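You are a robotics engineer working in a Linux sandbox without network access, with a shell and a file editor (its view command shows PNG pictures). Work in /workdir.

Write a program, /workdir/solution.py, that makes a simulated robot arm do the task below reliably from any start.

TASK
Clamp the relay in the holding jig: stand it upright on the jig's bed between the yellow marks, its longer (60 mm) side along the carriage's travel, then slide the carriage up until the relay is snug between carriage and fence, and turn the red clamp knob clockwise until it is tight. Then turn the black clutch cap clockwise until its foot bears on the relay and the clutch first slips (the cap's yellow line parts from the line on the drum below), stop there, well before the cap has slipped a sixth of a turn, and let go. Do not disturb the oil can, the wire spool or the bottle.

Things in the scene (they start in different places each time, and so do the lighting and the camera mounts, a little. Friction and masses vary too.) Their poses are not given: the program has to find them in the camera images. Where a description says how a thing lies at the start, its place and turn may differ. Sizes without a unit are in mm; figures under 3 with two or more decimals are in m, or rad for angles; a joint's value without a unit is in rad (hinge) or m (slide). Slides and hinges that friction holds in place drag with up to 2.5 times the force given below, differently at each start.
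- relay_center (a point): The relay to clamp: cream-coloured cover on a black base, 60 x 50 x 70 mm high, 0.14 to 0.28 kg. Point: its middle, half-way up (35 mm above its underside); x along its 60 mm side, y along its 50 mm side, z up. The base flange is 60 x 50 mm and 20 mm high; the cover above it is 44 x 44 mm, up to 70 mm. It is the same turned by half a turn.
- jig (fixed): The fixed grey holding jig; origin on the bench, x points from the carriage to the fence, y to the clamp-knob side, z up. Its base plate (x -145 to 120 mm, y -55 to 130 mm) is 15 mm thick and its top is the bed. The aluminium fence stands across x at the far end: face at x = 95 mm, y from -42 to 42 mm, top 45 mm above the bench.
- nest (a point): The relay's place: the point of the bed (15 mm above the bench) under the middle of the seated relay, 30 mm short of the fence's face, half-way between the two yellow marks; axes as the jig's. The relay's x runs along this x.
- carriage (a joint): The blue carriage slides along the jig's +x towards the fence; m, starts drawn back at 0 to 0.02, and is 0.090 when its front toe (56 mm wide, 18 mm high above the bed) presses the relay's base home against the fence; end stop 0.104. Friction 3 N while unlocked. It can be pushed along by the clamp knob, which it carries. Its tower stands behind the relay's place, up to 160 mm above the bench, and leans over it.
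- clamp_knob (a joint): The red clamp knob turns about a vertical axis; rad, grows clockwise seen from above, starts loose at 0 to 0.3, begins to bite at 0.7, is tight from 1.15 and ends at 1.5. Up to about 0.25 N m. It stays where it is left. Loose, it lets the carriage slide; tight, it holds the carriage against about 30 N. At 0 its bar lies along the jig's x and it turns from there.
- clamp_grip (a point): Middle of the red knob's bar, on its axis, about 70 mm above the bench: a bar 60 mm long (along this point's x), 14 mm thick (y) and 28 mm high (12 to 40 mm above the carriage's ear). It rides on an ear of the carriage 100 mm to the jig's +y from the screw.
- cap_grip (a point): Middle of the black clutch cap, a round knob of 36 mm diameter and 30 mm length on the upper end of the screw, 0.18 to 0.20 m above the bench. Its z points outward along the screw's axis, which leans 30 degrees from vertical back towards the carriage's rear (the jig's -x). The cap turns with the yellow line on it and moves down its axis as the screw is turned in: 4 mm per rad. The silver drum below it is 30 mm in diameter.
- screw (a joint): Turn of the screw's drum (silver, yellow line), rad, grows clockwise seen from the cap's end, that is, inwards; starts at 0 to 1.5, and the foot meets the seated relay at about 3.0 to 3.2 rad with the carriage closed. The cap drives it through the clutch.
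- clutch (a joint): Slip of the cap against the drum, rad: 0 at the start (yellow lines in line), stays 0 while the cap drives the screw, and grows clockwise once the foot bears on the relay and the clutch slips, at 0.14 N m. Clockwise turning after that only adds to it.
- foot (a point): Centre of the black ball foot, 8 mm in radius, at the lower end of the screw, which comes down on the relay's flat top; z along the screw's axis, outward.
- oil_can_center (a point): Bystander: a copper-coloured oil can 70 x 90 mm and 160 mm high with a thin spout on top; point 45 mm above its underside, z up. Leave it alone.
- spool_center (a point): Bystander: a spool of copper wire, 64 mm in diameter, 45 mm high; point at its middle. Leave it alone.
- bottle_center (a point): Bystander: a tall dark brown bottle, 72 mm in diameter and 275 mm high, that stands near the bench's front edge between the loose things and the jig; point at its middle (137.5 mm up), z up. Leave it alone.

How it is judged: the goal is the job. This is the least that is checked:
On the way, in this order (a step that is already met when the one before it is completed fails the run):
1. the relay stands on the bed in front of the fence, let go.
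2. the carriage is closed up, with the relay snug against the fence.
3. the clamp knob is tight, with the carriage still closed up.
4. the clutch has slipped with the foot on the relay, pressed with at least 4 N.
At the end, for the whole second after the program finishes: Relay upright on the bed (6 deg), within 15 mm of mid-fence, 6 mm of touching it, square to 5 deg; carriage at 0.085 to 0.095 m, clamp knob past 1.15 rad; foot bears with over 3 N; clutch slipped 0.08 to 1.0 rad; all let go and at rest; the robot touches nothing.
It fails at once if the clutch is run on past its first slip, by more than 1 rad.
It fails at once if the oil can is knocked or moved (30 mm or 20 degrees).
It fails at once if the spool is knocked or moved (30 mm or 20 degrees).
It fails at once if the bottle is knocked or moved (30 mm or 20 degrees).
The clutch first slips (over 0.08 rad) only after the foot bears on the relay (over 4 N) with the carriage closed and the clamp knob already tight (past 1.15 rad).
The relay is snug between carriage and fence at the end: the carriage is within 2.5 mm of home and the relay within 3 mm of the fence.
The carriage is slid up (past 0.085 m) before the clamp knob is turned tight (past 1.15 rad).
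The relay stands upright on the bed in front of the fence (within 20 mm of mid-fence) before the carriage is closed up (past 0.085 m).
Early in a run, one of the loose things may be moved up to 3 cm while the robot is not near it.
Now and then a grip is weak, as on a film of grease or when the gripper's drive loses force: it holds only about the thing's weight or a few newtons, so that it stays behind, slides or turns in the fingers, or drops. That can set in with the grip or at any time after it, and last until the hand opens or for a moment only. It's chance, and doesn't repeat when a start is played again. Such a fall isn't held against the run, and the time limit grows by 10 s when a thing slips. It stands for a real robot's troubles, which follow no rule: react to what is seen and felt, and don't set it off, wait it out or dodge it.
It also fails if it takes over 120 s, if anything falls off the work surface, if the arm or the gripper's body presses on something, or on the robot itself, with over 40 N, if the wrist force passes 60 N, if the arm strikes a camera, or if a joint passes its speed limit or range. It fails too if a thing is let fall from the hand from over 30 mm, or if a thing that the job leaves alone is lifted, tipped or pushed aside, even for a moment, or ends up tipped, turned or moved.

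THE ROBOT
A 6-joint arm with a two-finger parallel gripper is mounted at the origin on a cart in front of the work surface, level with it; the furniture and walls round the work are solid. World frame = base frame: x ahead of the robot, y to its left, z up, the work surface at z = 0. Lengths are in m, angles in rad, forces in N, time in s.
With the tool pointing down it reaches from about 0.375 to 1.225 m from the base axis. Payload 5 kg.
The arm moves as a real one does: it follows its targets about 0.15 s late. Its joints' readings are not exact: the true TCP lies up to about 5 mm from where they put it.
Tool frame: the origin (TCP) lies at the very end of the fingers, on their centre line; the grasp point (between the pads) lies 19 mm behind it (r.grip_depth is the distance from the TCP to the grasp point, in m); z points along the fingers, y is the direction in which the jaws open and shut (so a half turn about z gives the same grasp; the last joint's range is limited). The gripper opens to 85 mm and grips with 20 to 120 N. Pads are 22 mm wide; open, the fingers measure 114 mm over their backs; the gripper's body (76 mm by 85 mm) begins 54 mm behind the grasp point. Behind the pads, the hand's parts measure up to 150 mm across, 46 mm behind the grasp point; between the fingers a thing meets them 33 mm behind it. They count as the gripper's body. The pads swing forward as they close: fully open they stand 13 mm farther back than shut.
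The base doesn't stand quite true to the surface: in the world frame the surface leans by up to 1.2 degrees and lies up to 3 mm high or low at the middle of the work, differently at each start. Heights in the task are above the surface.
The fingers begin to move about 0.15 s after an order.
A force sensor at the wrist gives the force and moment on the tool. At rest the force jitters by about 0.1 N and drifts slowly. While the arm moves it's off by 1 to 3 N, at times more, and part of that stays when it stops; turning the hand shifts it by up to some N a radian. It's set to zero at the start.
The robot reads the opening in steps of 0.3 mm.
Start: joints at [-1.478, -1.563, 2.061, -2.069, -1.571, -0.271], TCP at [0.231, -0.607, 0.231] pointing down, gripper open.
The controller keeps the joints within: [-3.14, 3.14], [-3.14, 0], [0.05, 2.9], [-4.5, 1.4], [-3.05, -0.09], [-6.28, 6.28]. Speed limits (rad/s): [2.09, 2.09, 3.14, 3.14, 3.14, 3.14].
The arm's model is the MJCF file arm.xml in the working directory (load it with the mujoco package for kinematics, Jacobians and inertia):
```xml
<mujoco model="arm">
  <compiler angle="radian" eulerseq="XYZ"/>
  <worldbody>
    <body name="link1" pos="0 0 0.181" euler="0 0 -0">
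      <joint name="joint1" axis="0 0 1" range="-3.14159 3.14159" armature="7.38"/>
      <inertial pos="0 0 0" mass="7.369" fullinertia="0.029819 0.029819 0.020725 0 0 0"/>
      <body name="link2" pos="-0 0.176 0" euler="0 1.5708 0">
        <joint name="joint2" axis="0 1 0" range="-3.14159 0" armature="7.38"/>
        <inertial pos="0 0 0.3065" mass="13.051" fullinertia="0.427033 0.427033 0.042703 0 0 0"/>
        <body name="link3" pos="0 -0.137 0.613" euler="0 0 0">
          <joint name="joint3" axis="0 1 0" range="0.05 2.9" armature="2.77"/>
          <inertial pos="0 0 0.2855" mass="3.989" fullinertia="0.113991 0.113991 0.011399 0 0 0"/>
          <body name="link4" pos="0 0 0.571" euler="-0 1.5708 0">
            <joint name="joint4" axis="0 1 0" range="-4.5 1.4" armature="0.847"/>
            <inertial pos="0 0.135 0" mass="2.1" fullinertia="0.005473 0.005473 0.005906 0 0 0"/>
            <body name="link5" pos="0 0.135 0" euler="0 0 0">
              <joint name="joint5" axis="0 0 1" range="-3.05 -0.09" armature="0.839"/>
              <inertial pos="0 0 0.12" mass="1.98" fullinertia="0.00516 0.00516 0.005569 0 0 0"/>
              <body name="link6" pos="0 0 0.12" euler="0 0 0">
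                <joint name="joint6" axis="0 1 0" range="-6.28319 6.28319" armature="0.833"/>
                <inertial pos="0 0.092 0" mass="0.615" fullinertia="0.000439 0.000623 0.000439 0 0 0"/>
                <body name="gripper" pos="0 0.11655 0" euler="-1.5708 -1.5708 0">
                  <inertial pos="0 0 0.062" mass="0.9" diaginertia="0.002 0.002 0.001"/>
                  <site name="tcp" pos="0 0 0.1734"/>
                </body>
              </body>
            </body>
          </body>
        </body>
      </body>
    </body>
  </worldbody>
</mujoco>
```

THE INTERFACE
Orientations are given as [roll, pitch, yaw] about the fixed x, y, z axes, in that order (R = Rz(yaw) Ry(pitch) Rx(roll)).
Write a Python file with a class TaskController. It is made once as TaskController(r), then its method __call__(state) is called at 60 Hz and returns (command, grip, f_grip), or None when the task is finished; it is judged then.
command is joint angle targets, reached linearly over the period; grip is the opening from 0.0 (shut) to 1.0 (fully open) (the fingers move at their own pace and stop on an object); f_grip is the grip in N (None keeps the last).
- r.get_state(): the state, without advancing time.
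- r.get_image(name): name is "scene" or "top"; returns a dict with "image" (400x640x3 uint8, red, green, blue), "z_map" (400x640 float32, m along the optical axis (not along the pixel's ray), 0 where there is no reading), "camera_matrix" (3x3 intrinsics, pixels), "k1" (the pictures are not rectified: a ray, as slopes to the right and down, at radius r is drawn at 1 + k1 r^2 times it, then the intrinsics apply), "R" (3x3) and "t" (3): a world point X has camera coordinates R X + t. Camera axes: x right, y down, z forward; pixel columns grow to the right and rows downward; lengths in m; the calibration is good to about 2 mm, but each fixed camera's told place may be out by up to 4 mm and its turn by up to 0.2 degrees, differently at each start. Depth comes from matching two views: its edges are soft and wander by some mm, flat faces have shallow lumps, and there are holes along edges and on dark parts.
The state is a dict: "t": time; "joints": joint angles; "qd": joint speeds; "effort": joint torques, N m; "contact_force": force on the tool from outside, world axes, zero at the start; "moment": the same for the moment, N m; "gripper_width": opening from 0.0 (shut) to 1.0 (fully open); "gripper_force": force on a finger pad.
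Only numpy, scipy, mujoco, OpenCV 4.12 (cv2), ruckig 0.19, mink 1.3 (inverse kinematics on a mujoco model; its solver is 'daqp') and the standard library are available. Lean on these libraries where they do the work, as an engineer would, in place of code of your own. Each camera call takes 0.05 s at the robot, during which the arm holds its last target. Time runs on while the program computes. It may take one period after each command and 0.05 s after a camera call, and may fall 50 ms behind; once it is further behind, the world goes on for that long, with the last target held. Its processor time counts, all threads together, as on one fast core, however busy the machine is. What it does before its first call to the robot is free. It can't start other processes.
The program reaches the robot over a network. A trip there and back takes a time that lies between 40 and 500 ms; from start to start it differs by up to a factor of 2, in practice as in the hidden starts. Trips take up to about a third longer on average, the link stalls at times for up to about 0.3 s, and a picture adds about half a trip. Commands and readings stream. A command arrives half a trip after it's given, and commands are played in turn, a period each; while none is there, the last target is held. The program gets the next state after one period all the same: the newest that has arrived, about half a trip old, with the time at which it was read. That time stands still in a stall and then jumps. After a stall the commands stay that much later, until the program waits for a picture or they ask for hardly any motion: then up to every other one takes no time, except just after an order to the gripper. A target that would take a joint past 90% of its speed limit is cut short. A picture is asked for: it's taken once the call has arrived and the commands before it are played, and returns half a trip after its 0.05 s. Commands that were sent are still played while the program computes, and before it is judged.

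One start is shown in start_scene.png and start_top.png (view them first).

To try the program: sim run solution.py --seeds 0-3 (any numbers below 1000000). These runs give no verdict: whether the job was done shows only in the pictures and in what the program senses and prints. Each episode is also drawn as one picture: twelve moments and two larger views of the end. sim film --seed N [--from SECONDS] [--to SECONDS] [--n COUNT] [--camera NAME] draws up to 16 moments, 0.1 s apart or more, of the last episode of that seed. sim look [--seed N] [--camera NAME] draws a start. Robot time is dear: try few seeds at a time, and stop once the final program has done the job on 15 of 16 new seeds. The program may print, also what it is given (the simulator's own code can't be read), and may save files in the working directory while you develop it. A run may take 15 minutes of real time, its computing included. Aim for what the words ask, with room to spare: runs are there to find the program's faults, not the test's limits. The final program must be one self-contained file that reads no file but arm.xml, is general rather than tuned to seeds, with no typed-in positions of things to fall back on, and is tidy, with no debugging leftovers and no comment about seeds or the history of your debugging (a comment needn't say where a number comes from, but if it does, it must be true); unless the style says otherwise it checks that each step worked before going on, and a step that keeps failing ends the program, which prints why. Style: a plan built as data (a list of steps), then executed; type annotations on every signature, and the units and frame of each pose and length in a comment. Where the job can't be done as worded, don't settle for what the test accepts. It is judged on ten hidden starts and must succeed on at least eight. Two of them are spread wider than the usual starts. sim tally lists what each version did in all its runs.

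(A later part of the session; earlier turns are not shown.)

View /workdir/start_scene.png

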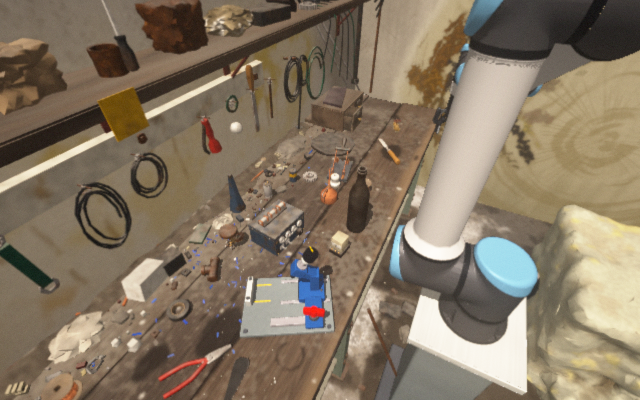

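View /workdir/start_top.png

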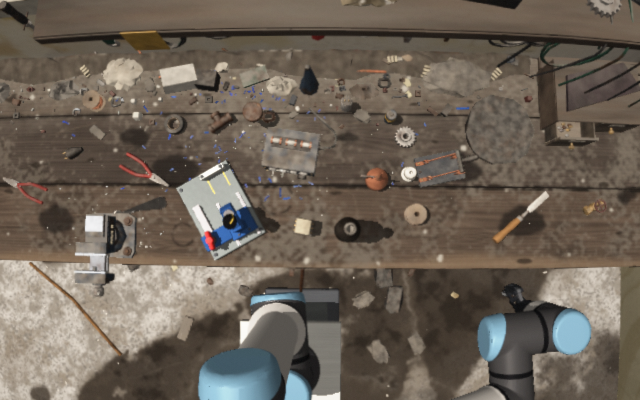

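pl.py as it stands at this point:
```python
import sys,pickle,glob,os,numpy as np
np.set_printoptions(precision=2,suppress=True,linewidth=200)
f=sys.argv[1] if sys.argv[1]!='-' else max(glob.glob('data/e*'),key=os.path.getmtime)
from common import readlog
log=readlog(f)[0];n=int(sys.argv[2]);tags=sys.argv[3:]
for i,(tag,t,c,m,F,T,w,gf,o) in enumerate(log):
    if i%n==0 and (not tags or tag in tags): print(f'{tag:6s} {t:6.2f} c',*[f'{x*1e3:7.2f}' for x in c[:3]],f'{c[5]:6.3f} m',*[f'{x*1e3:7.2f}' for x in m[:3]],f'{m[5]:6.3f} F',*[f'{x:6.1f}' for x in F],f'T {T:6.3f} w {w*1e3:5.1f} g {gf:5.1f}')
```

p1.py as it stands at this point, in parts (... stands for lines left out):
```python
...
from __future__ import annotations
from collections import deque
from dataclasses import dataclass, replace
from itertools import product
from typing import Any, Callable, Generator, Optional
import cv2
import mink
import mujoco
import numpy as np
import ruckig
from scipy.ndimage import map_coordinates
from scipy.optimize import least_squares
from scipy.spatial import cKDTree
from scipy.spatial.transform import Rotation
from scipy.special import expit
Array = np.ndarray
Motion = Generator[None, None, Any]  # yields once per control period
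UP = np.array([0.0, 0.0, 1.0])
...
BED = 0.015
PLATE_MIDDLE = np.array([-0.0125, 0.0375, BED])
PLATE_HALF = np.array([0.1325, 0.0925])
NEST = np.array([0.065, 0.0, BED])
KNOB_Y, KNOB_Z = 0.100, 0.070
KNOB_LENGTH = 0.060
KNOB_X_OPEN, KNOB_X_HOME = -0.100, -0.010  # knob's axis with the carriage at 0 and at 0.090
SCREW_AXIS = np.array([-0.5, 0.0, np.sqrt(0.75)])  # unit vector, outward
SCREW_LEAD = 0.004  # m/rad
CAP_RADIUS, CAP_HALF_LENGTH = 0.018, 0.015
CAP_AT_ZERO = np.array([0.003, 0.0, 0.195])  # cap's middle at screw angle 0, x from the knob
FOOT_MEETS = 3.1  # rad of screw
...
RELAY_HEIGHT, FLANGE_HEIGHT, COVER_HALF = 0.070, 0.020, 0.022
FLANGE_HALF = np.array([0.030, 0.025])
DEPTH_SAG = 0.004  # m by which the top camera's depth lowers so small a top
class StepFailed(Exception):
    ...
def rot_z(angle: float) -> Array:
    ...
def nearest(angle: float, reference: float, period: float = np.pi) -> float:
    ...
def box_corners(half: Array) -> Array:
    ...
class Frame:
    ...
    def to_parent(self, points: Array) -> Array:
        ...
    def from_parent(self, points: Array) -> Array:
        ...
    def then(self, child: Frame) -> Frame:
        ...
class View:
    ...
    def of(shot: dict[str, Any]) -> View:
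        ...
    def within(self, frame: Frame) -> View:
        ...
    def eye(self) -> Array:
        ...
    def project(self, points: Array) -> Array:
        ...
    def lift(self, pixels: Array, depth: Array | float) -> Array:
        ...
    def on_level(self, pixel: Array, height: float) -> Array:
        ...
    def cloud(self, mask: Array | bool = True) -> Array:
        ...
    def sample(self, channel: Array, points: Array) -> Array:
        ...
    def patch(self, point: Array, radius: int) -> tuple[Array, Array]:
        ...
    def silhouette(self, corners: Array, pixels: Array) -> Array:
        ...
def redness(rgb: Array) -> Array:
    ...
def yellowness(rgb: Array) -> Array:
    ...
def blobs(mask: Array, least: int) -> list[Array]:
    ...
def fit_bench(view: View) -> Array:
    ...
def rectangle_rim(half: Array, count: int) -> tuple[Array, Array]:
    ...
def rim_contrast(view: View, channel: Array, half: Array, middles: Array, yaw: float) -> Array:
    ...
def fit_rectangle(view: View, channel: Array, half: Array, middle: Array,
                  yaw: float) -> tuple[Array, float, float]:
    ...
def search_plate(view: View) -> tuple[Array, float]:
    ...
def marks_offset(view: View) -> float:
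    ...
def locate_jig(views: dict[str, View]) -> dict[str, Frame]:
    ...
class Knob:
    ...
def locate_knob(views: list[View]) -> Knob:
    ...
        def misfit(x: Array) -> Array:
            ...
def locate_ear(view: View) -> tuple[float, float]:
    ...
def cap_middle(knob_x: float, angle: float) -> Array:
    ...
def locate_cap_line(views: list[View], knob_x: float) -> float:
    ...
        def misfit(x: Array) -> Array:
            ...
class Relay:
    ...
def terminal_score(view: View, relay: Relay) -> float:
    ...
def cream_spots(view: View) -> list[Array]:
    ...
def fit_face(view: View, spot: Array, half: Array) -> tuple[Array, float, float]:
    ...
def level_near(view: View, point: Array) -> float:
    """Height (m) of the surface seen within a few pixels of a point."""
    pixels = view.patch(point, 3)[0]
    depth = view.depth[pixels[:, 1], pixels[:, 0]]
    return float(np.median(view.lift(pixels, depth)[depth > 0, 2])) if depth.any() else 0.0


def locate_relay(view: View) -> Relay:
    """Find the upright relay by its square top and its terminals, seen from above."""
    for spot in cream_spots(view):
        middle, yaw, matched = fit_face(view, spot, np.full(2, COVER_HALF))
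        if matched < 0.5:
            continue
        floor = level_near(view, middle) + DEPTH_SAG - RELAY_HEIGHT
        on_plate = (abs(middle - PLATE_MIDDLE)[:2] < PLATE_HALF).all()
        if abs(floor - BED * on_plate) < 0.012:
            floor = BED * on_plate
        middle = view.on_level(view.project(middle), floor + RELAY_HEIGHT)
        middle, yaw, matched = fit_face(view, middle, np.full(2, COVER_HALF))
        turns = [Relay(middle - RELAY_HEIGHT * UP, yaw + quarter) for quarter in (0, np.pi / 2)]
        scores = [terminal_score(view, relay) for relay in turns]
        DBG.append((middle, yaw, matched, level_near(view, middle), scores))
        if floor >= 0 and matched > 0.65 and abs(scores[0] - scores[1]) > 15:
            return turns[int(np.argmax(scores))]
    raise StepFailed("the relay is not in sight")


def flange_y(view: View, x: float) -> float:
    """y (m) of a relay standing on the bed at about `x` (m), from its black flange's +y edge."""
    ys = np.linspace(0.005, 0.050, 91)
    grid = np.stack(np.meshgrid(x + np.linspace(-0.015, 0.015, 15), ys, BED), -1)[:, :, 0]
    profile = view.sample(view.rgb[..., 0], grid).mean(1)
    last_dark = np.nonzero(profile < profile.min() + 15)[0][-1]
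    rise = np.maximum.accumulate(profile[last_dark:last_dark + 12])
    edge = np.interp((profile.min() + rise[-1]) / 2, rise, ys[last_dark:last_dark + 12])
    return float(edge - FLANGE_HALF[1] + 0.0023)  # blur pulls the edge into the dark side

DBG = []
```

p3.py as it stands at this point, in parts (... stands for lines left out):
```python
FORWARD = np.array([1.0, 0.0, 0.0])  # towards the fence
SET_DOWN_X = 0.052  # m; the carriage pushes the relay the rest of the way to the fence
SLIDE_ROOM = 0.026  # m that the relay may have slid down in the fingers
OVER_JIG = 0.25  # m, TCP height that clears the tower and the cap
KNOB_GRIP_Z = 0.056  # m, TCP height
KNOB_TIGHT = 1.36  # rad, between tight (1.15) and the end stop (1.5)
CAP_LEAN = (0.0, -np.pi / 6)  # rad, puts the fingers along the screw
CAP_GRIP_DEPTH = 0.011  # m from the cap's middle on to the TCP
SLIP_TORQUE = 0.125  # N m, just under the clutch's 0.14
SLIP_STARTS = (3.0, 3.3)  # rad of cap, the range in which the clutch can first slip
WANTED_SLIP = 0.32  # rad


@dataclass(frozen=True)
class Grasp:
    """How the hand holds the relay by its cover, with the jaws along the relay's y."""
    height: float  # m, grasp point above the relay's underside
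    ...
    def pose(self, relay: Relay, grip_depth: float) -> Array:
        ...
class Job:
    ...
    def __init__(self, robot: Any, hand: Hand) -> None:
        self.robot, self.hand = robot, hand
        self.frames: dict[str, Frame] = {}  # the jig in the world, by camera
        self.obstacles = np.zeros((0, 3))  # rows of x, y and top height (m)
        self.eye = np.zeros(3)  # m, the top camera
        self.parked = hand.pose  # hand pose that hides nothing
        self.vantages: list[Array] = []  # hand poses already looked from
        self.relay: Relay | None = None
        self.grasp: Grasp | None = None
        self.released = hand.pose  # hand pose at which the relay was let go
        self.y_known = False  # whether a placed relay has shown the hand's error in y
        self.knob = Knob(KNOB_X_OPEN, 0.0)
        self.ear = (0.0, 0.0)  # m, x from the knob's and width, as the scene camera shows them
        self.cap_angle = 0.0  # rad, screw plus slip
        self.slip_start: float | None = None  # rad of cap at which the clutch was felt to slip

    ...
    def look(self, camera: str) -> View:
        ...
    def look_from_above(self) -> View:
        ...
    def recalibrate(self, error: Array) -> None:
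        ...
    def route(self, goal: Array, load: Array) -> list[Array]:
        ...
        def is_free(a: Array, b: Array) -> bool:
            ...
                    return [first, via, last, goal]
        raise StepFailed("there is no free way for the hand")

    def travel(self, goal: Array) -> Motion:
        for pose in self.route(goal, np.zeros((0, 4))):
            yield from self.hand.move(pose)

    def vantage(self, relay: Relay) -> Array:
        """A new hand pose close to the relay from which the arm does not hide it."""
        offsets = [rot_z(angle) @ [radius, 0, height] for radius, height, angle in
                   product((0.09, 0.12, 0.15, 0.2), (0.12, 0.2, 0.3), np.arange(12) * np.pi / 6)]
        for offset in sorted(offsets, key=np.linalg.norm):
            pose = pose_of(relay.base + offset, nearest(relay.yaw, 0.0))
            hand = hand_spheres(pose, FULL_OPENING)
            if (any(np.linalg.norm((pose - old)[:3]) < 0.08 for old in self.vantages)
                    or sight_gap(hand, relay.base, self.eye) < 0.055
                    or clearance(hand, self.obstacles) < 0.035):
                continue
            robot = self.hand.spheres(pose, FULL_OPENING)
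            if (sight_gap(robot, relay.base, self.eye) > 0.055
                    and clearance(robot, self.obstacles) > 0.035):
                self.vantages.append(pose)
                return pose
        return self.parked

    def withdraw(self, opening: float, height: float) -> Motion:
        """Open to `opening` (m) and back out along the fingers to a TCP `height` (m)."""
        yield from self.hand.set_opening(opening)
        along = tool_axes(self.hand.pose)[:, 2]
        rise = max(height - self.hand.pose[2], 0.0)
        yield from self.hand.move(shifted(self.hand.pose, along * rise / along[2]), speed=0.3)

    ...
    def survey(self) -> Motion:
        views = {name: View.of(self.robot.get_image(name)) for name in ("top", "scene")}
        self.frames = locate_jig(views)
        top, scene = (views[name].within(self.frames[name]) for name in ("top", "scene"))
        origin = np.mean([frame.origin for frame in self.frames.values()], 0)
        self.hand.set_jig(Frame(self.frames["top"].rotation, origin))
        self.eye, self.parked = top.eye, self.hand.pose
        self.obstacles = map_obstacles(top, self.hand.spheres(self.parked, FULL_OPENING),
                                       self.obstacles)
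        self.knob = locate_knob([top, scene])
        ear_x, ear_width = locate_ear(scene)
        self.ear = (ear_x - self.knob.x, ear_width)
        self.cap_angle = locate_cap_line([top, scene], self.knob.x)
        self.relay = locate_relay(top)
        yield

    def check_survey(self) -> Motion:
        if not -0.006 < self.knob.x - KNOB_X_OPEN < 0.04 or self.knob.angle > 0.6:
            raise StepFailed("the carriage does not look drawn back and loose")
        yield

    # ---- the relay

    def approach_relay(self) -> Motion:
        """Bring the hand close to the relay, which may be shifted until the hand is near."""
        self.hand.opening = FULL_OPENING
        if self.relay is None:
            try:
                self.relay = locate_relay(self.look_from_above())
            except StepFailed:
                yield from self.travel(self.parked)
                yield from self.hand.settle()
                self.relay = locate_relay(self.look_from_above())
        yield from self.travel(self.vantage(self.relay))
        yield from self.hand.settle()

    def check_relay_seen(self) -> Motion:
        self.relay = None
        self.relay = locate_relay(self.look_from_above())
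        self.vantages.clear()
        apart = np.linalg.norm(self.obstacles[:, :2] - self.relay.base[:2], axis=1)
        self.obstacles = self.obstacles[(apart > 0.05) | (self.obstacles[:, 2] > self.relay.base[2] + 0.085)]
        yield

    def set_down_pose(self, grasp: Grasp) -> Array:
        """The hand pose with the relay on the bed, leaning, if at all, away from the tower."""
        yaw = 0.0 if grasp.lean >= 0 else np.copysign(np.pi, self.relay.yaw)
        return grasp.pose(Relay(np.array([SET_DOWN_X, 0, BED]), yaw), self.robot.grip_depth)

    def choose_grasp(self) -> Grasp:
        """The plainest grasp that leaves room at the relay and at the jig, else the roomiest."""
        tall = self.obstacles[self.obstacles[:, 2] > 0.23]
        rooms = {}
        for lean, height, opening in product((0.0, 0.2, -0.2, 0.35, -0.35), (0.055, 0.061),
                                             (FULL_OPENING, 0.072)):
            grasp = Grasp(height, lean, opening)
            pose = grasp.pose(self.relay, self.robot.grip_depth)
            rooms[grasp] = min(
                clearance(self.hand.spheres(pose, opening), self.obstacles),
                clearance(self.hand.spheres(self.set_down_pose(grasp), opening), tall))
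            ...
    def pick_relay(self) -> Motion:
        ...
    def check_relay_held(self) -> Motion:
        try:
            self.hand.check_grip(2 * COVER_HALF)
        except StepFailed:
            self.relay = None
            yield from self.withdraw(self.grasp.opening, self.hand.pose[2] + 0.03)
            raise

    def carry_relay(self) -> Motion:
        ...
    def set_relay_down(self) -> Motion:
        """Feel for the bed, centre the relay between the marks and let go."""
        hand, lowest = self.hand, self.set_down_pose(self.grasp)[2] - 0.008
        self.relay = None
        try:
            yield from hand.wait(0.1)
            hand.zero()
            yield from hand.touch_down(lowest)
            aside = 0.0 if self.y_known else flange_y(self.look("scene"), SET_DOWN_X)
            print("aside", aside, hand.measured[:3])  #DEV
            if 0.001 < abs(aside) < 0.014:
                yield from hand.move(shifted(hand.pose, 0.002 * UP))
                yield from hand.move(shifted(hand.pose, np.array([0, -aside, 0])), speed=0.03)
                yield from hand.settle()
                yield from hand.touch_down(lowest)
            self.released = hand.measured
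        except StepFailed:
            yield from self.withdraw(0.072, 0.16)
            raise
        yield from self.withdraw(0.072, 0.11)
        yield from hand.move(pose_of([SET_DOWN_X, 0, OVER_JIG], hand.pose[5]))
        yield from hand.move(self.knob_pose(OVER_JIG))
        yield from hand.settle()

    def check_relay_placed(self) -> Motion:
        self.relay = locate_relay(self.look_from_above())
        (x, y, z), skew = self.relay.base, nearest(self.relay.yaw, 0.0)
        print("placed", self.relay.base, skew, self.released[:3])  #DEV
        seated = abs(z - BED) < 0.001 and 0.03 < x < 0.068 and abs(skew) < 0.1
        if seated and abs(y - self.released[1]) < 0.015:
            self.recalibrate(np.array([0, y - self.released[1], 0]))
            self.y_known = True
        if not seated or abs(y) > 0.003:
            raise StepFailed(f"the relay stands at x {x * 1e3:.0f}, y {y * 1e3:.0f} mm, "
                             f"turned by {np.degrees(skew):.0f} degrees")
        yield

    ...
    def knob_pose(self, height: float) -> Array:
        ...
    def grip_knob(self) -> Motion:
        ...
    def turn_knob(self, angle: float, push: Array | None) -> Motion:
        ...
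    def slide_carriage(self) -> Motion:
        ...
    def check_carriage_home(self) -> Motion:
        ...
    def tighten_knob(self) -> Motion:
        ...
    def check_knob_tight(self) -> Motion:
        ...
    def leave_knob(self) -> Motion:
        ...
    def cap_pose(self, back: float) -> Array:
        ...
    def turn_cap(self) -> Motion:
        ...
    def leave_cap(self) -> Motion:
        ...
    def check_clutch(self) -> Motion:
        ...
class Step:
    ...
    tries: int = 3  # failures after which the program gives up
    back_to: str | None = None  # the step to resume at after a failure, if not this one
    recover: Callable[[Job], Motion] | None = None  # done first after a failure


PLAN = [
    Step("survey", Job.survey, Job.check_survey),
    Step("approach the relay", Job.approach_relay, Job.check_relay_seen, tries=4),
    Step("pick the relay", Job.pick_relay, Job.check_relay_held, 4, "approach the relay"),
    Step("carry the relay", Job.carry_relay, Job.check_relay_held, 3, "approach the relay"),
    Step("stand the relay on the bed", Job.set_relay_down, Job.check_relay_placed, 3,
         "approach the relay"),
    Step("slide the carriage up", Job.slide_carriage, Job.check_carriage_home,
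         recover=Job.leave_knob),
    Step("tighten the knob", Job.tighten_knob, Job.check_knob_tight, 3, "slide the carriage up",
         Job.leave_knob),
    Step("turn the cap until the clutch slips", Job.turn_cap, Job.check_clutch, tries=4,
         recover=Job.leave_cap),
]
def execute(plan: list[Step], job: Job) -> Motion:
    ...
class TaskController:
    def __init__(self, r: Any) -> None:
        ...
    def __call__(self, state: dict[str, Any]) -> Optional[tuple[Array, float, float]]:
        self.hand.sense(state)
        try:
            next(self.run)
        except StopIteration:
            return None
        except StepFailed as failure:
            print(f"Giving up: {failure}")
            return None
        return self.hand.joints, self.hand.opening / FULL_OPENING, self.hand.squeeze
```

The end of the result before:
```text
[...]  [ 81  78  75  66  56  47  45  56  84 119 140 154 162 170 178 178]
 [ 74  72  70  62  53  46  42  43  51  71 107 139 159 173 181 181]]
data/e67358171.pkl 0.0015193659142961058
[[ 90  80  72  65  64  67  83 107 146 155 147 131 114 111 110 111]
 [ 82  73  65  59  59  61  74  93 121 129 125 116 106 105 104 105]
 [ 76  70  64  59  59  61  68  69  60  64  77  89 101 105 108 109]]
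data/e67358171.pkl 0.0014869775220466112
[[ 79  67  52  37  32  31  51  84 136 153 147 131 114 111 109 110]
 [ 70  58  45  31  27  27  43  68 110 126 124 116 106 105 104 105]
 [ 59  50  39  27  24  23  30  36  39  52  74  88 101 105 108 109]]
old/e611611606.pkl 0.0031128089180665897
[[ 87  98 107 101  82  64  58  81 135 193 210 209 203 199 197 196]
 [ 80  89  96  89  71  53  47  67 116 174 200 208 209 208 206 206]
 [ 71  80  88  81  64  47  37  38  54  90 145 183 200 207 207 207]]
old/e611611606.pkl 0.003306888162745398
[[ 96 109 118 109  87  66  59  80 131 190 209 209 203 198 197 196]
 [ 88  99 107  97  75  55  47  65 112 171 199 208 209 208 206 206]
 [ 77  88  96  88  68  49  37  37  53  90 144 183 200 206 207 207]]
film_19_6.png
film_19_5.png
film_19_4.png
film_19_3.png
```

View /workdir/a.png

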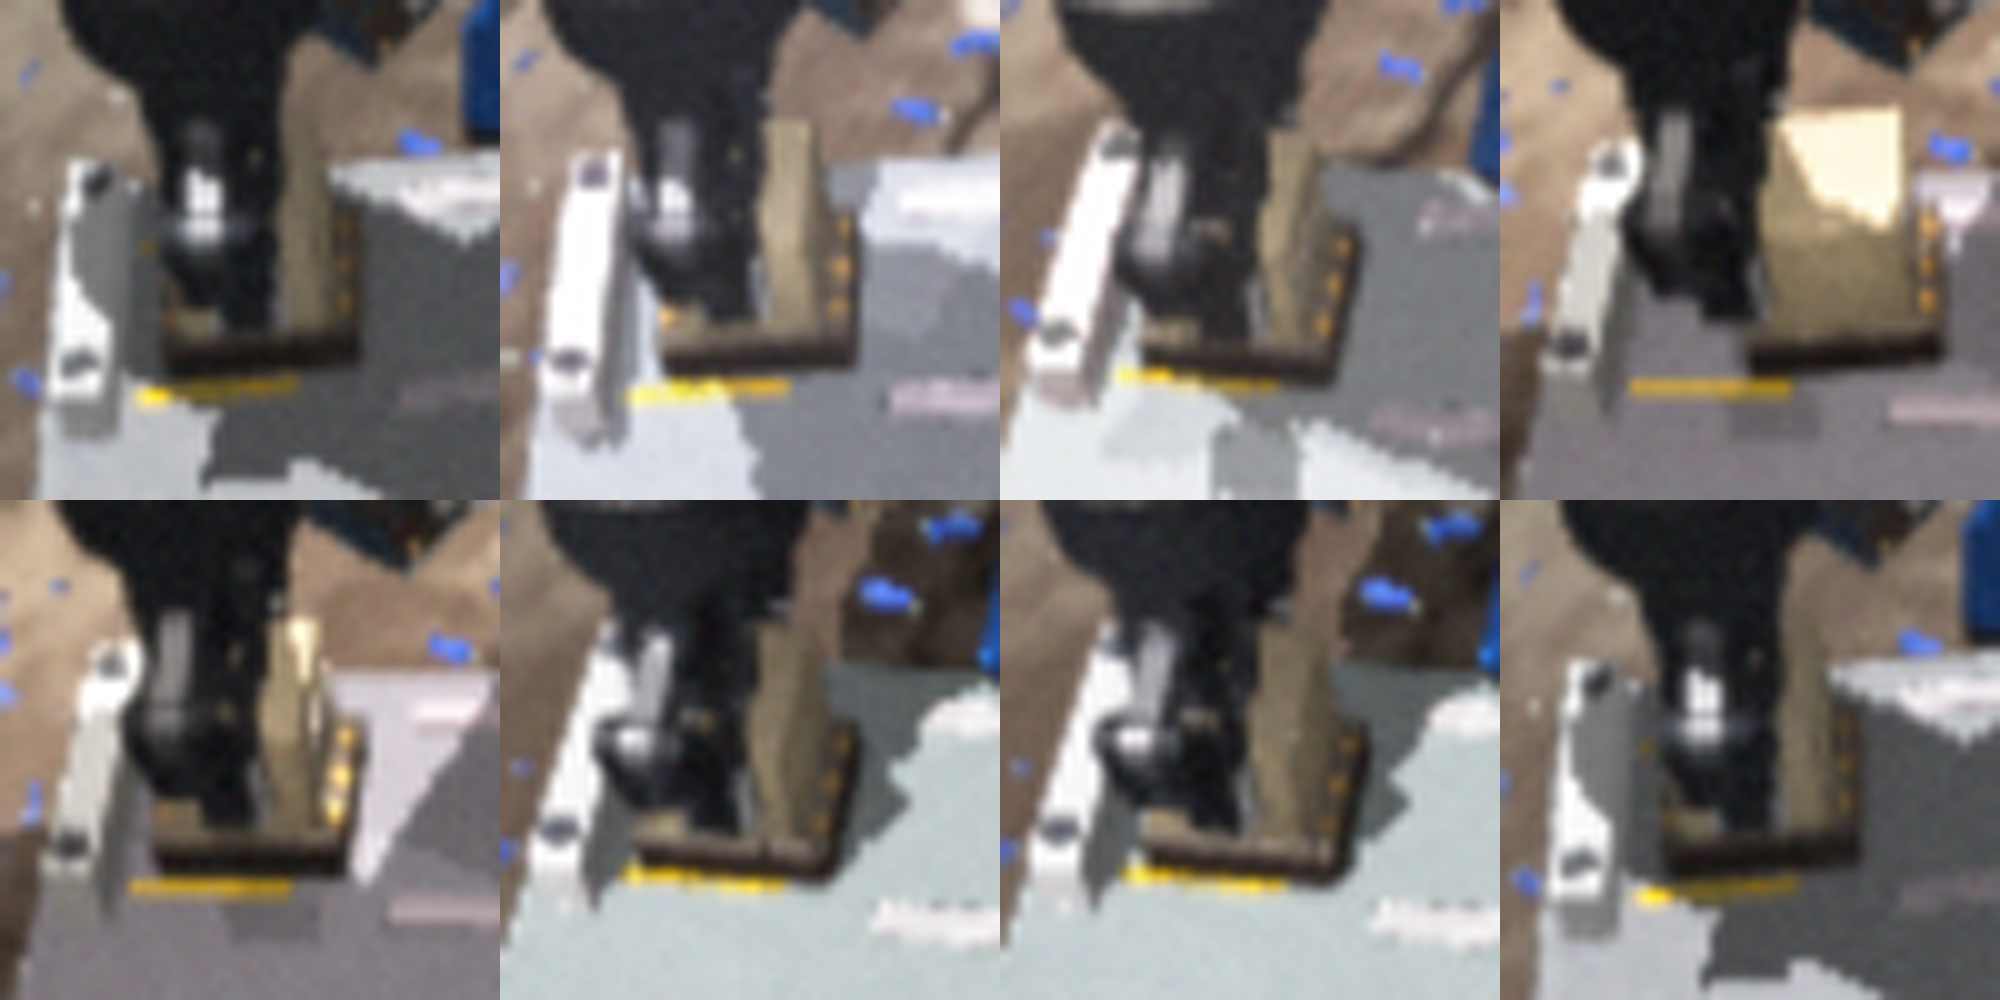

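```bash
cd /workdir; sim film --seed 5 --from 3.6 --to 6.6 --n 16 --camera scene; python pl.py data/e67358171.pkl 12 approach | head -18 | cut -c1-90; python -c "
import cv2,glob,os,numpy as np
f=max(glob.glob('pics/*'),key=os.path.getmtime);a=cv2.imread(f);print(f,a.shape)
c=[cv2.resize(a[y*225+55:y*225+135,x*300+135:x*300+215],(440,440),interpolation=cv2.INTER_CUBIC) for y in range(4) for x in range(4)]
cv2.imwrite('a.png',np.clip(np.vstack([np.hstack(c[i:i+4]) for i in range(0,16,4)])*1.6,0,255))
"
```

View /workdir/a.png

```text
picture: /workdir/pics/part_2_5.png
approach   1.59 c -637.06 -547.28  241.34 -1.654 m -639.54 -549.28  241.33 -1.659 F   -0.0
approach   1.77 c -601.24 -518.05  241.34 -1.584 m -639.54 -549.29  241.33 -1.659 F    0.0
approach   1.97 c -528.19 -458.43  241.34 -1.441 m -639.49 -549.28  241.35 -1.659 F   -0.1
approach   2.18 c -457.01 -400.34  241.34 -1.302 m -628.63 -540.41  241.26 -1.638 F   -1.4
approach   2.39 c -425.40 -374.55  241.34 -1.240 m -583.33 -504.01  241.52 -1.550 F   -2.8
approach   2.57 c -423.92 -373.34  239.34 -1.237 m -520.25 -453.24  241.74 -1.427 F   -0.8
approach   2.77 c -423.92 -373.34  198.82 -1.237 m -454.42 -399.14  241.58 -1.298 F    1.3
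approach   2.96 c -423.92 -373.34  136.76 -1.237 m -427.38 -376.31  241.43 -1.244 F    1.3
approach   3.17 c -423.92 -373.34  120.00 -1.237 m -424.04 -373.90  231.63 -1.237 F   -0.4
approach   3.34 c -423.92 -373.34  120.00 -1.237 m -423.95 -374.30  188.66 -1.237 F   -0.7
approach   3.54 c -423.92 -373.34  120.00 -1.237 m -423.96 -373.29  134.56 -1.237 F   -0.6
approach   3.80 c -423.92 -373.34  120.00 -1.237 m -423.93 -373.21  120.26 -1.237 F   -0.4
approach  26.98 c  -95.39  100.00  250.00  1.319 m  -95.33   99.98  250.03  1.318 F    0.5
approach  27.86 c  -94.30  100.62  250.00  1.291 m  -95.39  100.00  249.98  1.319 F    0.5
approach  27.98 c  -85.46  105.70  250.00  1.064 m  -95.40   99.99  250.01  1.319 F    0.5
approach  28.26 c  -71.54  113.69  250.00  0.707 m  -95.29  100.05  250.00  1.316 F    0.5
approach  28.44 c  -57.72  121.62  250.00  0.352 m  -92.61  101.58  249.97  1.246 F    0.4
approach  28.65 c  -49.65  126.25  250.00  0.145 m  -81.73  107.81  250.04  0.967 F   -0.4
pics/part_2_5.png (900, 1200, 3)
[ WARN:0@0.145] global loadsave.cpp:1063 imwrite_ Unsupported depth image for selected encoder is fallbacked to CV_8U.
```

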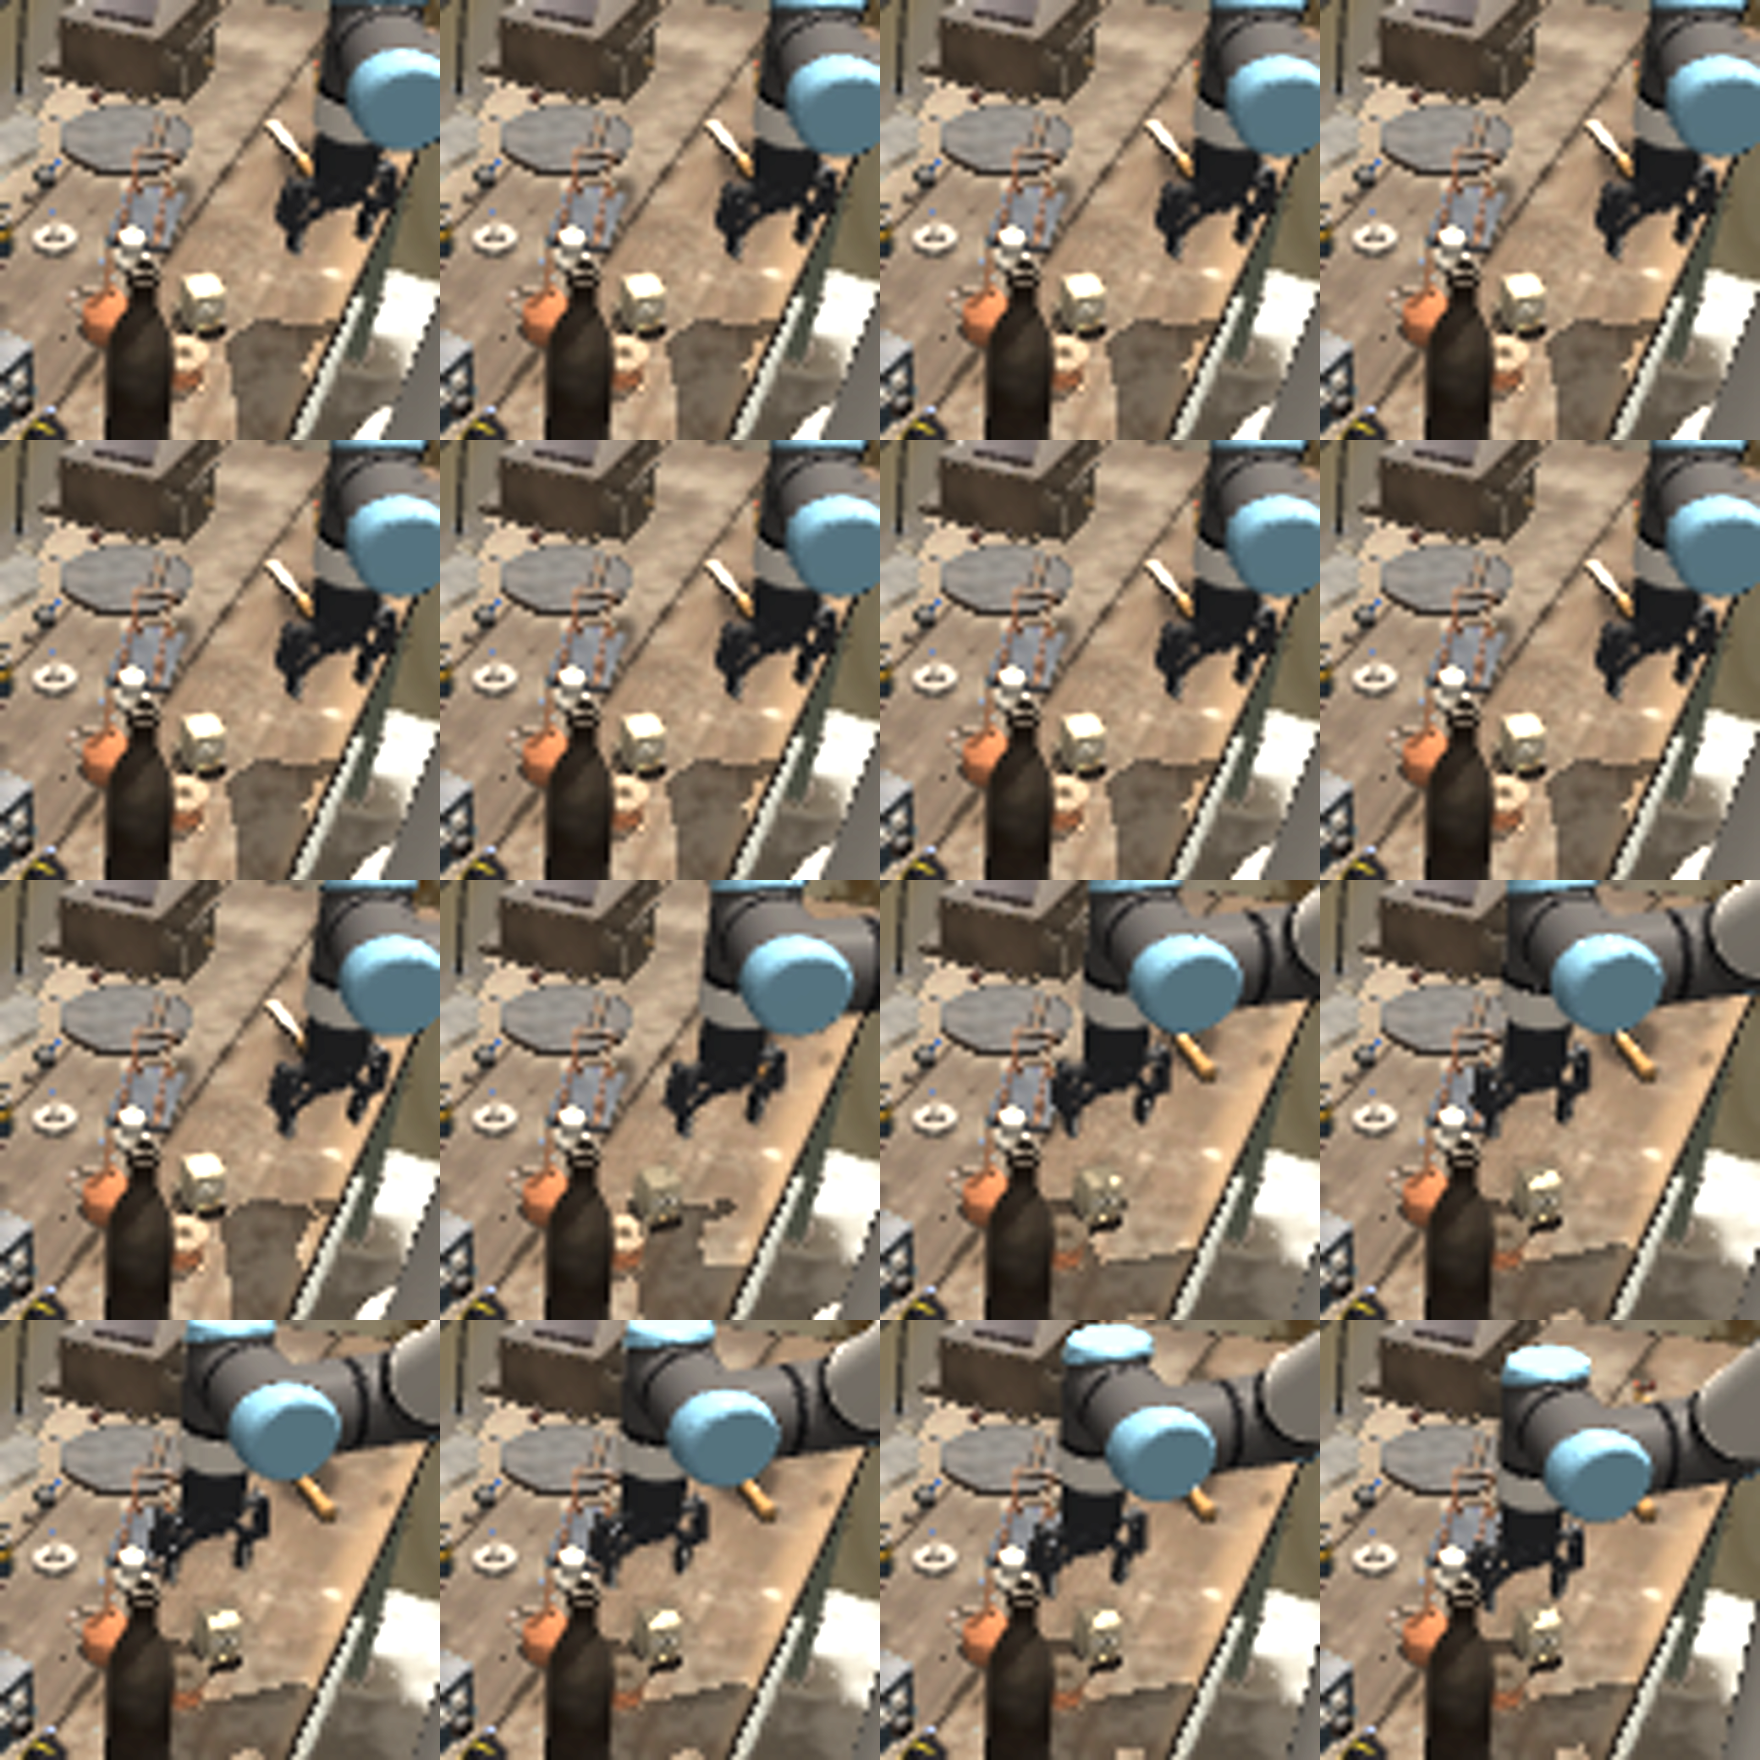

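```bash
cd /workdir; python - <<'E'
s=open('p1.py').read()
s=s.replace("profile = view.sample(view.rgb[..., 0], grid).mean(1)","profile = view.sample(view.rgb[..., 1], grid).mean(1)  # in green the marks match the bed")
s=s.replace("last_dark + 12","last_dark + 16").replace("+ 0.0023)","+ 0.001)")
open('p1.py','w').write(s)
s=open('p3.py').read()
s=s.replace("        self.vantages: list[Array] = []  # hand poses already looked from\n        self.relay: Relay | None = None\n","        self.relay: Relay | None = None  # None while it may have moved since it was seen\n        self.whereabouts = NEST  # m, where to look for it first\n")
a=s.index("    def vantage(");b=s.index("    def withdraw(")
s=s[:a]+'''    def vantage(self, point: Array) -> Array:
        """A hand pose near a point (m) at which the arm hides nothing round it from above."""
        offsets = [rot_z(angle) @ [radius, 0, height] for radius, height, angle in
                   product((0.13, 0.17, 0.22), (0.13, 0.21, 0.3), np.arange(12) * np.pi / 6)]
        for offset in sorted(offsets, key=np.linalg.norm):
            pose = pose_of(point + offset, nearest(self.hand.pose[5], 0.0))
            hand = hand_spheres(pose, FULL_OPENING)
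            if sight_gap(hand, point, self.eye) > 0.08 and clearance(hand, self.obstacles) > 0.04:
                robot = self.hand.spheres(pose, FULL_OPENING)
                if (sight_gap(robot, point, self.eye) > 0.08
                        and clearance(robot, self.obstacles) > 0.04):
                    return pose
        return self.parked

'''+s[b:]
a=s.index("    def approach_relay(");b=s.index("    def set_down_pose(")
s=s[:a]+'''    def approach_relay(self) -> Motion:
        """Bring the hand close over the relay, as it may be shifted until the hand is near."""
        yield from self.travel(pose_of(self.relay.base + 0.105 * UP, nearest(self.relay.yaw, 0.0)))
        yield from self.hand.settle()

    def check_arrived(self) -> Motion:
        if np.linalg.norm((self.hand.measured - self.hand.pose)[:3]) > 0.01:
            raise StepFailed("the hand is not where it was sent")
        self.lose_relay(self.relay.base)
        yield

    def lose_relay(self, point: Array) -> None:
        """Note that the relay has to be looked for again, on the bench about `point` (m)."""
        self.relay, self.whereabouts = None, point * [1, 1, 0]

    def find_relay(self) -> Motion:
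        """Step aside and look, unless it has just been seen; if that fails, get right away."""
        for aside in (self.vantage(self.whereabouts), self.parked):
            if self.relay is None:
                yield from self.travel(aside)
                yield from self.hand.settle()
                self.relay = locate_relay(self.look_from_above())

    def check_relay_seen(self) -> Motion:
        if self.relay is None:
            raise StepFailed("the relay is not in sight")
        apart = np.linalg.norm(self.obstacles[:, :2] - self.relay.base[:2], axis=1)
        taller = self.obstacles[:, 2] > self.relay.base[2] + RELAY_HEIGHT + 0.015
        self.obstacles = self.obstacles[(apart > 0.05) | taller]
        yield

'''+s[b:]
s=s.replace('''            self.relay = None
            yield from self.withdraw(self.grasp.opening''','''            self.lose_relay(self.hand.measured[:3])
            yield from self.withdraw(self.grasp.opening''')
s=s.replace('''        self.relay = None
        try:
            yield from hand.wait(0.1)''','''        self.lose_relay(NEST)
        try:
            yield from hand.wait(0.1)''')
s=s.replace('''        (x, y, z), skew =''','''        if self.relay is None:
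            raise StepFailed("the relay is not in sight")
        (x, y, z), skew =''')
s=s.replace("0.001 < abs(aside)","0.0012 < abs(aside)")
s=s.replace('''        self.relay = locate_relay(top)
        yield

    def check_survey(self) -> Motion:
''','''        self.relay = locate_relay(top)
        yield

    def check_survey(self) -> Motion:
        if self.relay is None:
            raise StepFailed("the relay is not in sight")
''')
s=s.replace('''Step("approach the relay", Job.approach_relay, Job.check_relay_seen, tries=4),''','''Step("approach the relay", Job.approach_relay, Job.check_arrived),
    Step("find the relay", Job.find_relay, Job.check_relay_seen),''').replace(', "approach the relay")',', "find the relay")').replace('         "approach the relay")','         "find the relay")')
s=s.replace("WANTED_SLIP = 0.32","WANTED_SLIP = 0.36")
open('p3.py','w').write(s)
s=open('p1.py').read()
s=s.replace("def locate_relay(view: View) -> Relay:","def locate_relay(view: View) -> Relay | None:").replace('''    raise StepFailed("the relay is not in sight")''',"    return None")
open('p1.py','w').write(s)
E
cat p1.py p2.py p3.py tail.py > dev.py; mv data/e* old; sim run dev.py --seeds 7-14 | grep -v -E "drawn|printed|done: (surv|appr|pick|carry|slide|tighten)|tight \[|ear |felt"|cut -c1-170
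```

```text
seed 7: ran (61.06 s, 0.43 s of it while the program computed)
  peaks (forces smoothed over 0.04 s; joint_speed as a share of its limit): {'wrist_N': 23.72, 'joint_speed': 0.63}
    data/e175562052.pkl
      6.4 s  done: find the relay
    grasp Grasp(height=0.055, lean=0.0, opening=0.085) 0.030184228626542062 Relay(base=array([-0.2625, -0.3103,  0.    ]), yaw=0.022665086110239773)
    carry [[-0.262, -0.31, 0.141, 0.0, 0.0, 0.023], [-0.068, -0.193, 0.141, 0.0, 0.0, 0.011], [0.052, 0.0, 0.141, 0.0, 0.0, 0.0]]
    aside 0.0015455379800025431 [ 0.053  -0.0002  0.0518]
    placed [0.0514 0.0009 0.015 ] 0.016289350686572 [ 0.0534 -0.0018  0.0519]
     27.7 s  done: stand the relay on the bed
    home 0.0003633378041407141 [-0.0104  0.0995  0.0581] [-15.1438  -0.3658  -0.0429]
    knob Knob(x=-0.011401120092559705, angle=1.3498409214955276)
    cap seen 3.586820610247875 [(array([ 3.5868, -0.0002, -0.0001]), 0.09509719171414101)]
    The clutch has slipped by about 0.34 rad.
     59.5 s  done: turn the cap until the clutch slips
seed 8: ran (64.64 s, 0.28 s of it while the program computed)
  peaks (forces smoothed over 0.04 s; joint_speed as a share of its limit): {'wrist_N': 23.48, 'joint_speed': 0.66}
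    data/e675243939.pkl
      7.3 s  done: find the relay
    grasp Grasp(height=0.061, lean=0.0, opening=0.085) 0.01449080500152726 Relay(base=array([-0.3034, -0.3115,  0.    ]), yaw=-0.18744299254959795)
    carry [[-0.303, -0.312, 0.117, 0.0, 0.0, -0.187], [0.052, 0.0, 0.117, 0.0, 0.0, 0.0]]
    aside -2.381907014072874e-05 [ 0.0533 -0.0006  0.058 ]
    placed [ 0.0501 -0.0001  0.015 ] 0.026947736728499386 [ 0.0533 -0.0006  0.058 ]
     29.6 s  done: stand the relay on the bed
    home 0.0008492472050249857 [-0.0108  0.1004  0.0575] [-15.1399  -1.7839  -2.0726]
    knob Knob(x=-0.010710874880984158, angle=1.3441294116165805)
    cap seen 3.50541525132138 [(array([3.5054, 0.0008, 0.0002]), 0.036010911582442705), (array([ 3.347 ,  0.0009, -0.0005]), 0.3664651437029454)]
    The clutch has slipped by about 0.23 rad.
     63.0 s  done: turn the cap until the clutch slips
seed 9: ran (69.78 s, 0.5 s of it while the program computed)
  peaks (forces smoothed over 0.04 s; joint_speed as a share of its limit): {'wrist_N': 29.61, 'joint_speed': 0.66}
    data/e691239501.pkl
      6.1 s  done: find the relay
    grasp Grasp(height=0.055, lean=0.0, opening=0.085) 0.05895823466886102 Relay(base=array([-0.4157, -0.3512,  0.    ]), yaw=-1.3710960881410568)
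    carry [[-0.416, -0.351, 0.186, 0.0, 0.0, -1.371], [0.052, 0.0, 0.186, 0.0, 0.0, 0.0]]
    aside 0.0005800630187933016 [ 0.0528 -0.0005  0.0509]
    placed [0.0556 0.001  0.015 ] 0.01412783343892168 [ 0.0528 -0.0005  0.0509]
     26.9 s  done: stand the relay on the bed
    home -0.0008642054042562689 [-0.0091  0.1006  0.0564] [-15.4376  -1.9575  -0.8374]
    knob Knob(x=-0.010364172893823737, angle=1.3377887231246601)
    cap seen 3.3657695687219835 [(array([ 3.3554,  0.0003, -0.0004]), 0.05527199297389497), (array([ 3.3762,  0.0007, -0.0003]), 0.21241360899256906)]
     55.8 s  failed: turn the cap until the clutch slips: the clutch has slipped by only 0.18 rad
    cap seen 3.369569945417144 [(array([ 3.3599,  0.0003, -0.0004]), 0.06039722365635364), (array([ 3.3793,  0.0007, -0.0004]), 0.21101387953498849)]
    cap seen 3.398044791706982 [(array([ 3.398 ,  0.0003, -0.0004]), 0.05185728792015861), (array([ 2.7426, -0.0002,  0.0002]), 3.6895045876968244)]
    The clutch has slipped by about 0.21 rad.
     68.2 s  done: turn the cap until the clutch slips
seed 10: ran (65.07 s, 0.34 s of it while the program computed)
  peaks (forces smoothed over 0.04 s; joint_speed as a share of its limit): {'wrist_N': 25.26, 'joint_speed': 0.67}
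    data/e680788843.pkl
      7.4 s  done: find the relay
    grasp Grasp(height=0.055, lean=0.0, opening=0.085) 0.01657644729361732 Relay(base=array([-0.2173, -0.2481,  0.    ]), yaw=1.1206200892129328)
    carry [[-0.217, -0.248, 0.126, 0.0, 0.0, 1.121], [-0.053, -0.156, 0.126, 0.0, 0.0, 0.56], [0.052, 0.0, 0.126, 0.0, 0.0, 0.0]]
    aside 0.002226908602902116 [ 0.0532 -0.0005  0.0515]
    placed [0.0476 0.0005 0.015 ] 0.010419270040871129 [ 0.0538 -0.0029  0.0515]
     31.2 s  done: stand the relay on the bed
    home -0.00022284774593047188 [-0.0098  0.1003  0.0571] [-14.5972  -2.1122  -2.2103]
    knob Knob(x=-0.010306346896015511, angle=1.3693264165229124)
    cap seen 3.4610120653693244 [(array([3.4747, 0.0002, 0.0001]), 0.06507732685115178), (array([ 3.4473,  0.0018, -0.0007]), 0.11962816456087795)]
    The clutch has slipped by about 0.28 rad.
     63.4 s  done: turn the cap until the clutch slips
seed 11: ran (66.93 s, 0.38 s of it while the program computed)
  peaks (forces smoothed over 0.04 s; joint_speed as a share of its limit): {'wrist_N': 26.71, 'joint_speed': 0.68}
    data/e937820087.pkl
      7.5 s  done: find the relay
    grasp Grasp(height=0.055, lean=0.0, opening=0.085) 0.015172237577175243 Relay(base=array([-0.2952, -0.421 ,  0.    ]), yaw=0.7772567651641492)
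    carry [[-0.295, -0.421, 0.156, 0.0, 0.0, 0.777], [-0.071, -0.252, 0.156, 0.0, 0.0, 0.389], [0.052, 0.0, 0.156, 0.0, 0.0, 0.0]]
    aside 0.002090388975485336 [ 0.0533 -0.0004  0.0524]
    placed [0.0468 0.001  0.015 ] 0.00989237216977573 [ 0.0538 -0.0027  0.0524]
     32.3 s  done: stand the relay on the bed
    home 8.442644662825377e-05 [-0.0101  0.0996  0.0587] [-14.8066  -1.432   -1.9211]
    knob Knob(x=-0.010884563405969562, angle=1.3592327443157661)
    cap seen 3.5377891854453365 [(array([3.5783, 0.0003, 0.0002]), 0.10055007129260386), (array([ 3.4973,  0.0015, -0.0004]), 0.1718745703932019)]
    The clutch has slipped by about 0.35 rad.
     65.2 s  done: turn the cap until the clutch slips
seed 12: ran (57.84 s, 0.38 s of it while the program computed)
  peaks (forces smoothed over 0.04 s; joint_speed as a share of its limit): {'wrist_N': 27.1, 'joint_speed': 0.64}
    data/e149256325.pkl
      6.6 s  done: find the relay
    grasp Grasp(height=0.055, lean=0.0, opening=0.085) 0.05471314550568061 Relay(base=array([-0.3232, -0.3949,  0.    ]), yaw=0.768849225669269)
    carry [[-0.323, -0.395, 0.126, 0.0, 0.0, 0.769], [-0.088, -0.242, 0.126, 0.0, 0.0, 0.384], [0.052, 0.0, 0.126, 0.0, 0.0, 0.0]]
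    aside 0.0007972397887672468 [ 0.0529 -0.0002  0.0521]
    placed [0.0501 0.0006 0.015 ] 0.02383152449257242 [ 0.0529 -0.0002  0.0521]
     26.6 s  done: stand the relay on the bed
    home 6.22701019562192e-05 [-0.0101  0.1001  0.0575] [-14.4154   0.0068  -1.711 ]
    knob Knob(x=-0.010628040712028669, angle=1.3624102427825937)
    cap seen 3.4406760331784536 [(array([ 3.4933,  0.0004, -0.0003]), 0.029076156275946622), (array([ 3.388 ,  0.0014, -0.0005]), 0.11709652894726799)]
    The clutch has slipped by about 0.23 rad.
     56.2 s  done: turn the cap until the clutch slips
seed 13: ran (88.78 s, 0.67 s of it while the program computed)
  peaks (forces smoothed over 0.04 s; joint_speed as a share of its limit): {'wrist_N': 30.14, 'joint_speed': 0.68}
    data/e668729002.pkl
      7.0 s  done: find the relay
    grasp Grasp(height=0.055, lean=0.0, opening=0.085) 0.020126331463574232 Relay(base=array([-0.0992, -0.4638,  0.    ]), yaw=0.22764683448541725)
     12.9 s  failed: pick the relay: the fingers are 0 mm apart, not 44 mm
     19.2 s  done: find the relay
    grasp Grasp(height=0.055, lean=0.0, opening=0.085) 0.022101615340689787 Relay(base=array([-0.0997, -0.4621,  0.    ]), yaw=0.22682270856910483)
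    carry [[-0.1, -0.462, 0.141, 0.0, 0.0, 0.227], [-0.079, -0.213, 0.141, 0.0, 0.0, 0.113], [0.052, 0.0, 0.141, 0.0, 0.0, 0.0]]
    aside 0.0011319453713703282 [ 0.053  -0.0005  0.0516]
    placed [0.0525 0.0017 0.015 ] 0.011301768576674498 [ 0.053  -0.0005  0.0516]
     42.5 s  done: stand the relay on the bed
    home -0.00033192757846011237 [-0.0097  0.0997  0.0575] [-14.4544  -1.6773  -2.6611]
    knob Knob(x=-0.010007523464000577, angle=1.3784867813087056)
    cap seen 3.3520630453421214 [(array([3.3551, 0.    , 0.0002]), 0.06902154143116608), (array([ 3.349 ,  0.0002, -0.0001]), 0.12406214532209818)]
     73.5 s  failed: turn the cap until the clutch slips: the clutch has slipped by only 0.12 rad
    cap seen 3.3508741931311476 [(array([3.3531, 0.    , 0.0003]), 0.07006717484823641), (array([ 3.3486,  0.0002, -0.0001]), 0.12335053207561174)]
    cap seen 3.495426509613942 [(array([ 3.4954, -0.0005,  0.0003]), 0.05959360440253111)]
    The clutch has slipped by about 0.27 rad.
     87.1 s  done: turn the cap until the clutch slips
seed 14: ran (97.79 s, 0.61 s of it while the program computed)
  peaks (forces smoothed over 0.04 s; joint_speed as a share of its limit): {'wrist_N': 27.42, 'joint_speed': 0.7}
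    data/e355261720.pkl
      6.9 s  done: find the relay
    grasp Grasp(height=0.055, lean=-0.2, opening=0.085) 0.033058982300804646 Relay(base=array([-0.2578, -0.1581,  0.    ]), yaw=0.7252385691067509)
    carry [[-0.255, -0.156, 0.172, 0.133, -0.15, 0.725], [-0.064, -0.154, 0.172, 0.066, 0.025, 1.933], [0.048, 0.0, 0.172, 0.0, 0.2, 3.142]]
    aside 0.0033443992084445573 [ 0.0489 -0.0006  0.0526]
     28.9 s  failed: stand the relay on the bed: the relay is not in sight
     32.2 s  done: find the relay
    grasp Grasp(height=0.055, lean=0.0, opening=0.085) 0.03161625480663631 Relay(base=array([ 0.0563, -0.0002,  0.015 ]), yaw=-0.0192765339997649)
    carry [[0.056, -0.0, 0.111, 0.0, 0.0, -0.019], [0.052, 0.0, 0.111, 0.0, 0.0, 0.0]]
    aside 0.0028099619227291662 [ 0.053  -0.0007  0.0514]
    placed [ 0.0547 -0.      0.015 ] 0.0018028520210284782 [ 0.0533 -0.0037  0.0515]
     52.2 s  done: stand the relay on the bed
    home -0.0005146292843035069 [-0.0095  0.1003  0.0571] [-15.4486  -2.6687  -1.6926]
    knob Knob(x=-0.00990743762890791, angle=1.3770855742396604)
    cap seen 3.4312704259068223 [(array([ 3.4659,  0.0002, -0.0006]), 0.08978485865187967), (array([ 3.3966,  0.0008, -0.0003]), 0.232173752092181)]
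     82.7 s  failed: turn the cap until the clutch slips: the clutch has slipped by only 0.15 rad
    cap seen 3.4313809653592693 [(array([ 3.4655,  0.0002, -0.0006]), 0.12636446484666067), (array([ 3.3973,  0.0008, -0.0003]), 0.2582717408438158)]
     94.3 s  failed: turn the cap until the clutch slips: the cap's yellow line is not in sight
    Giving up: the cap's yellow line is not in sight
8 run
```

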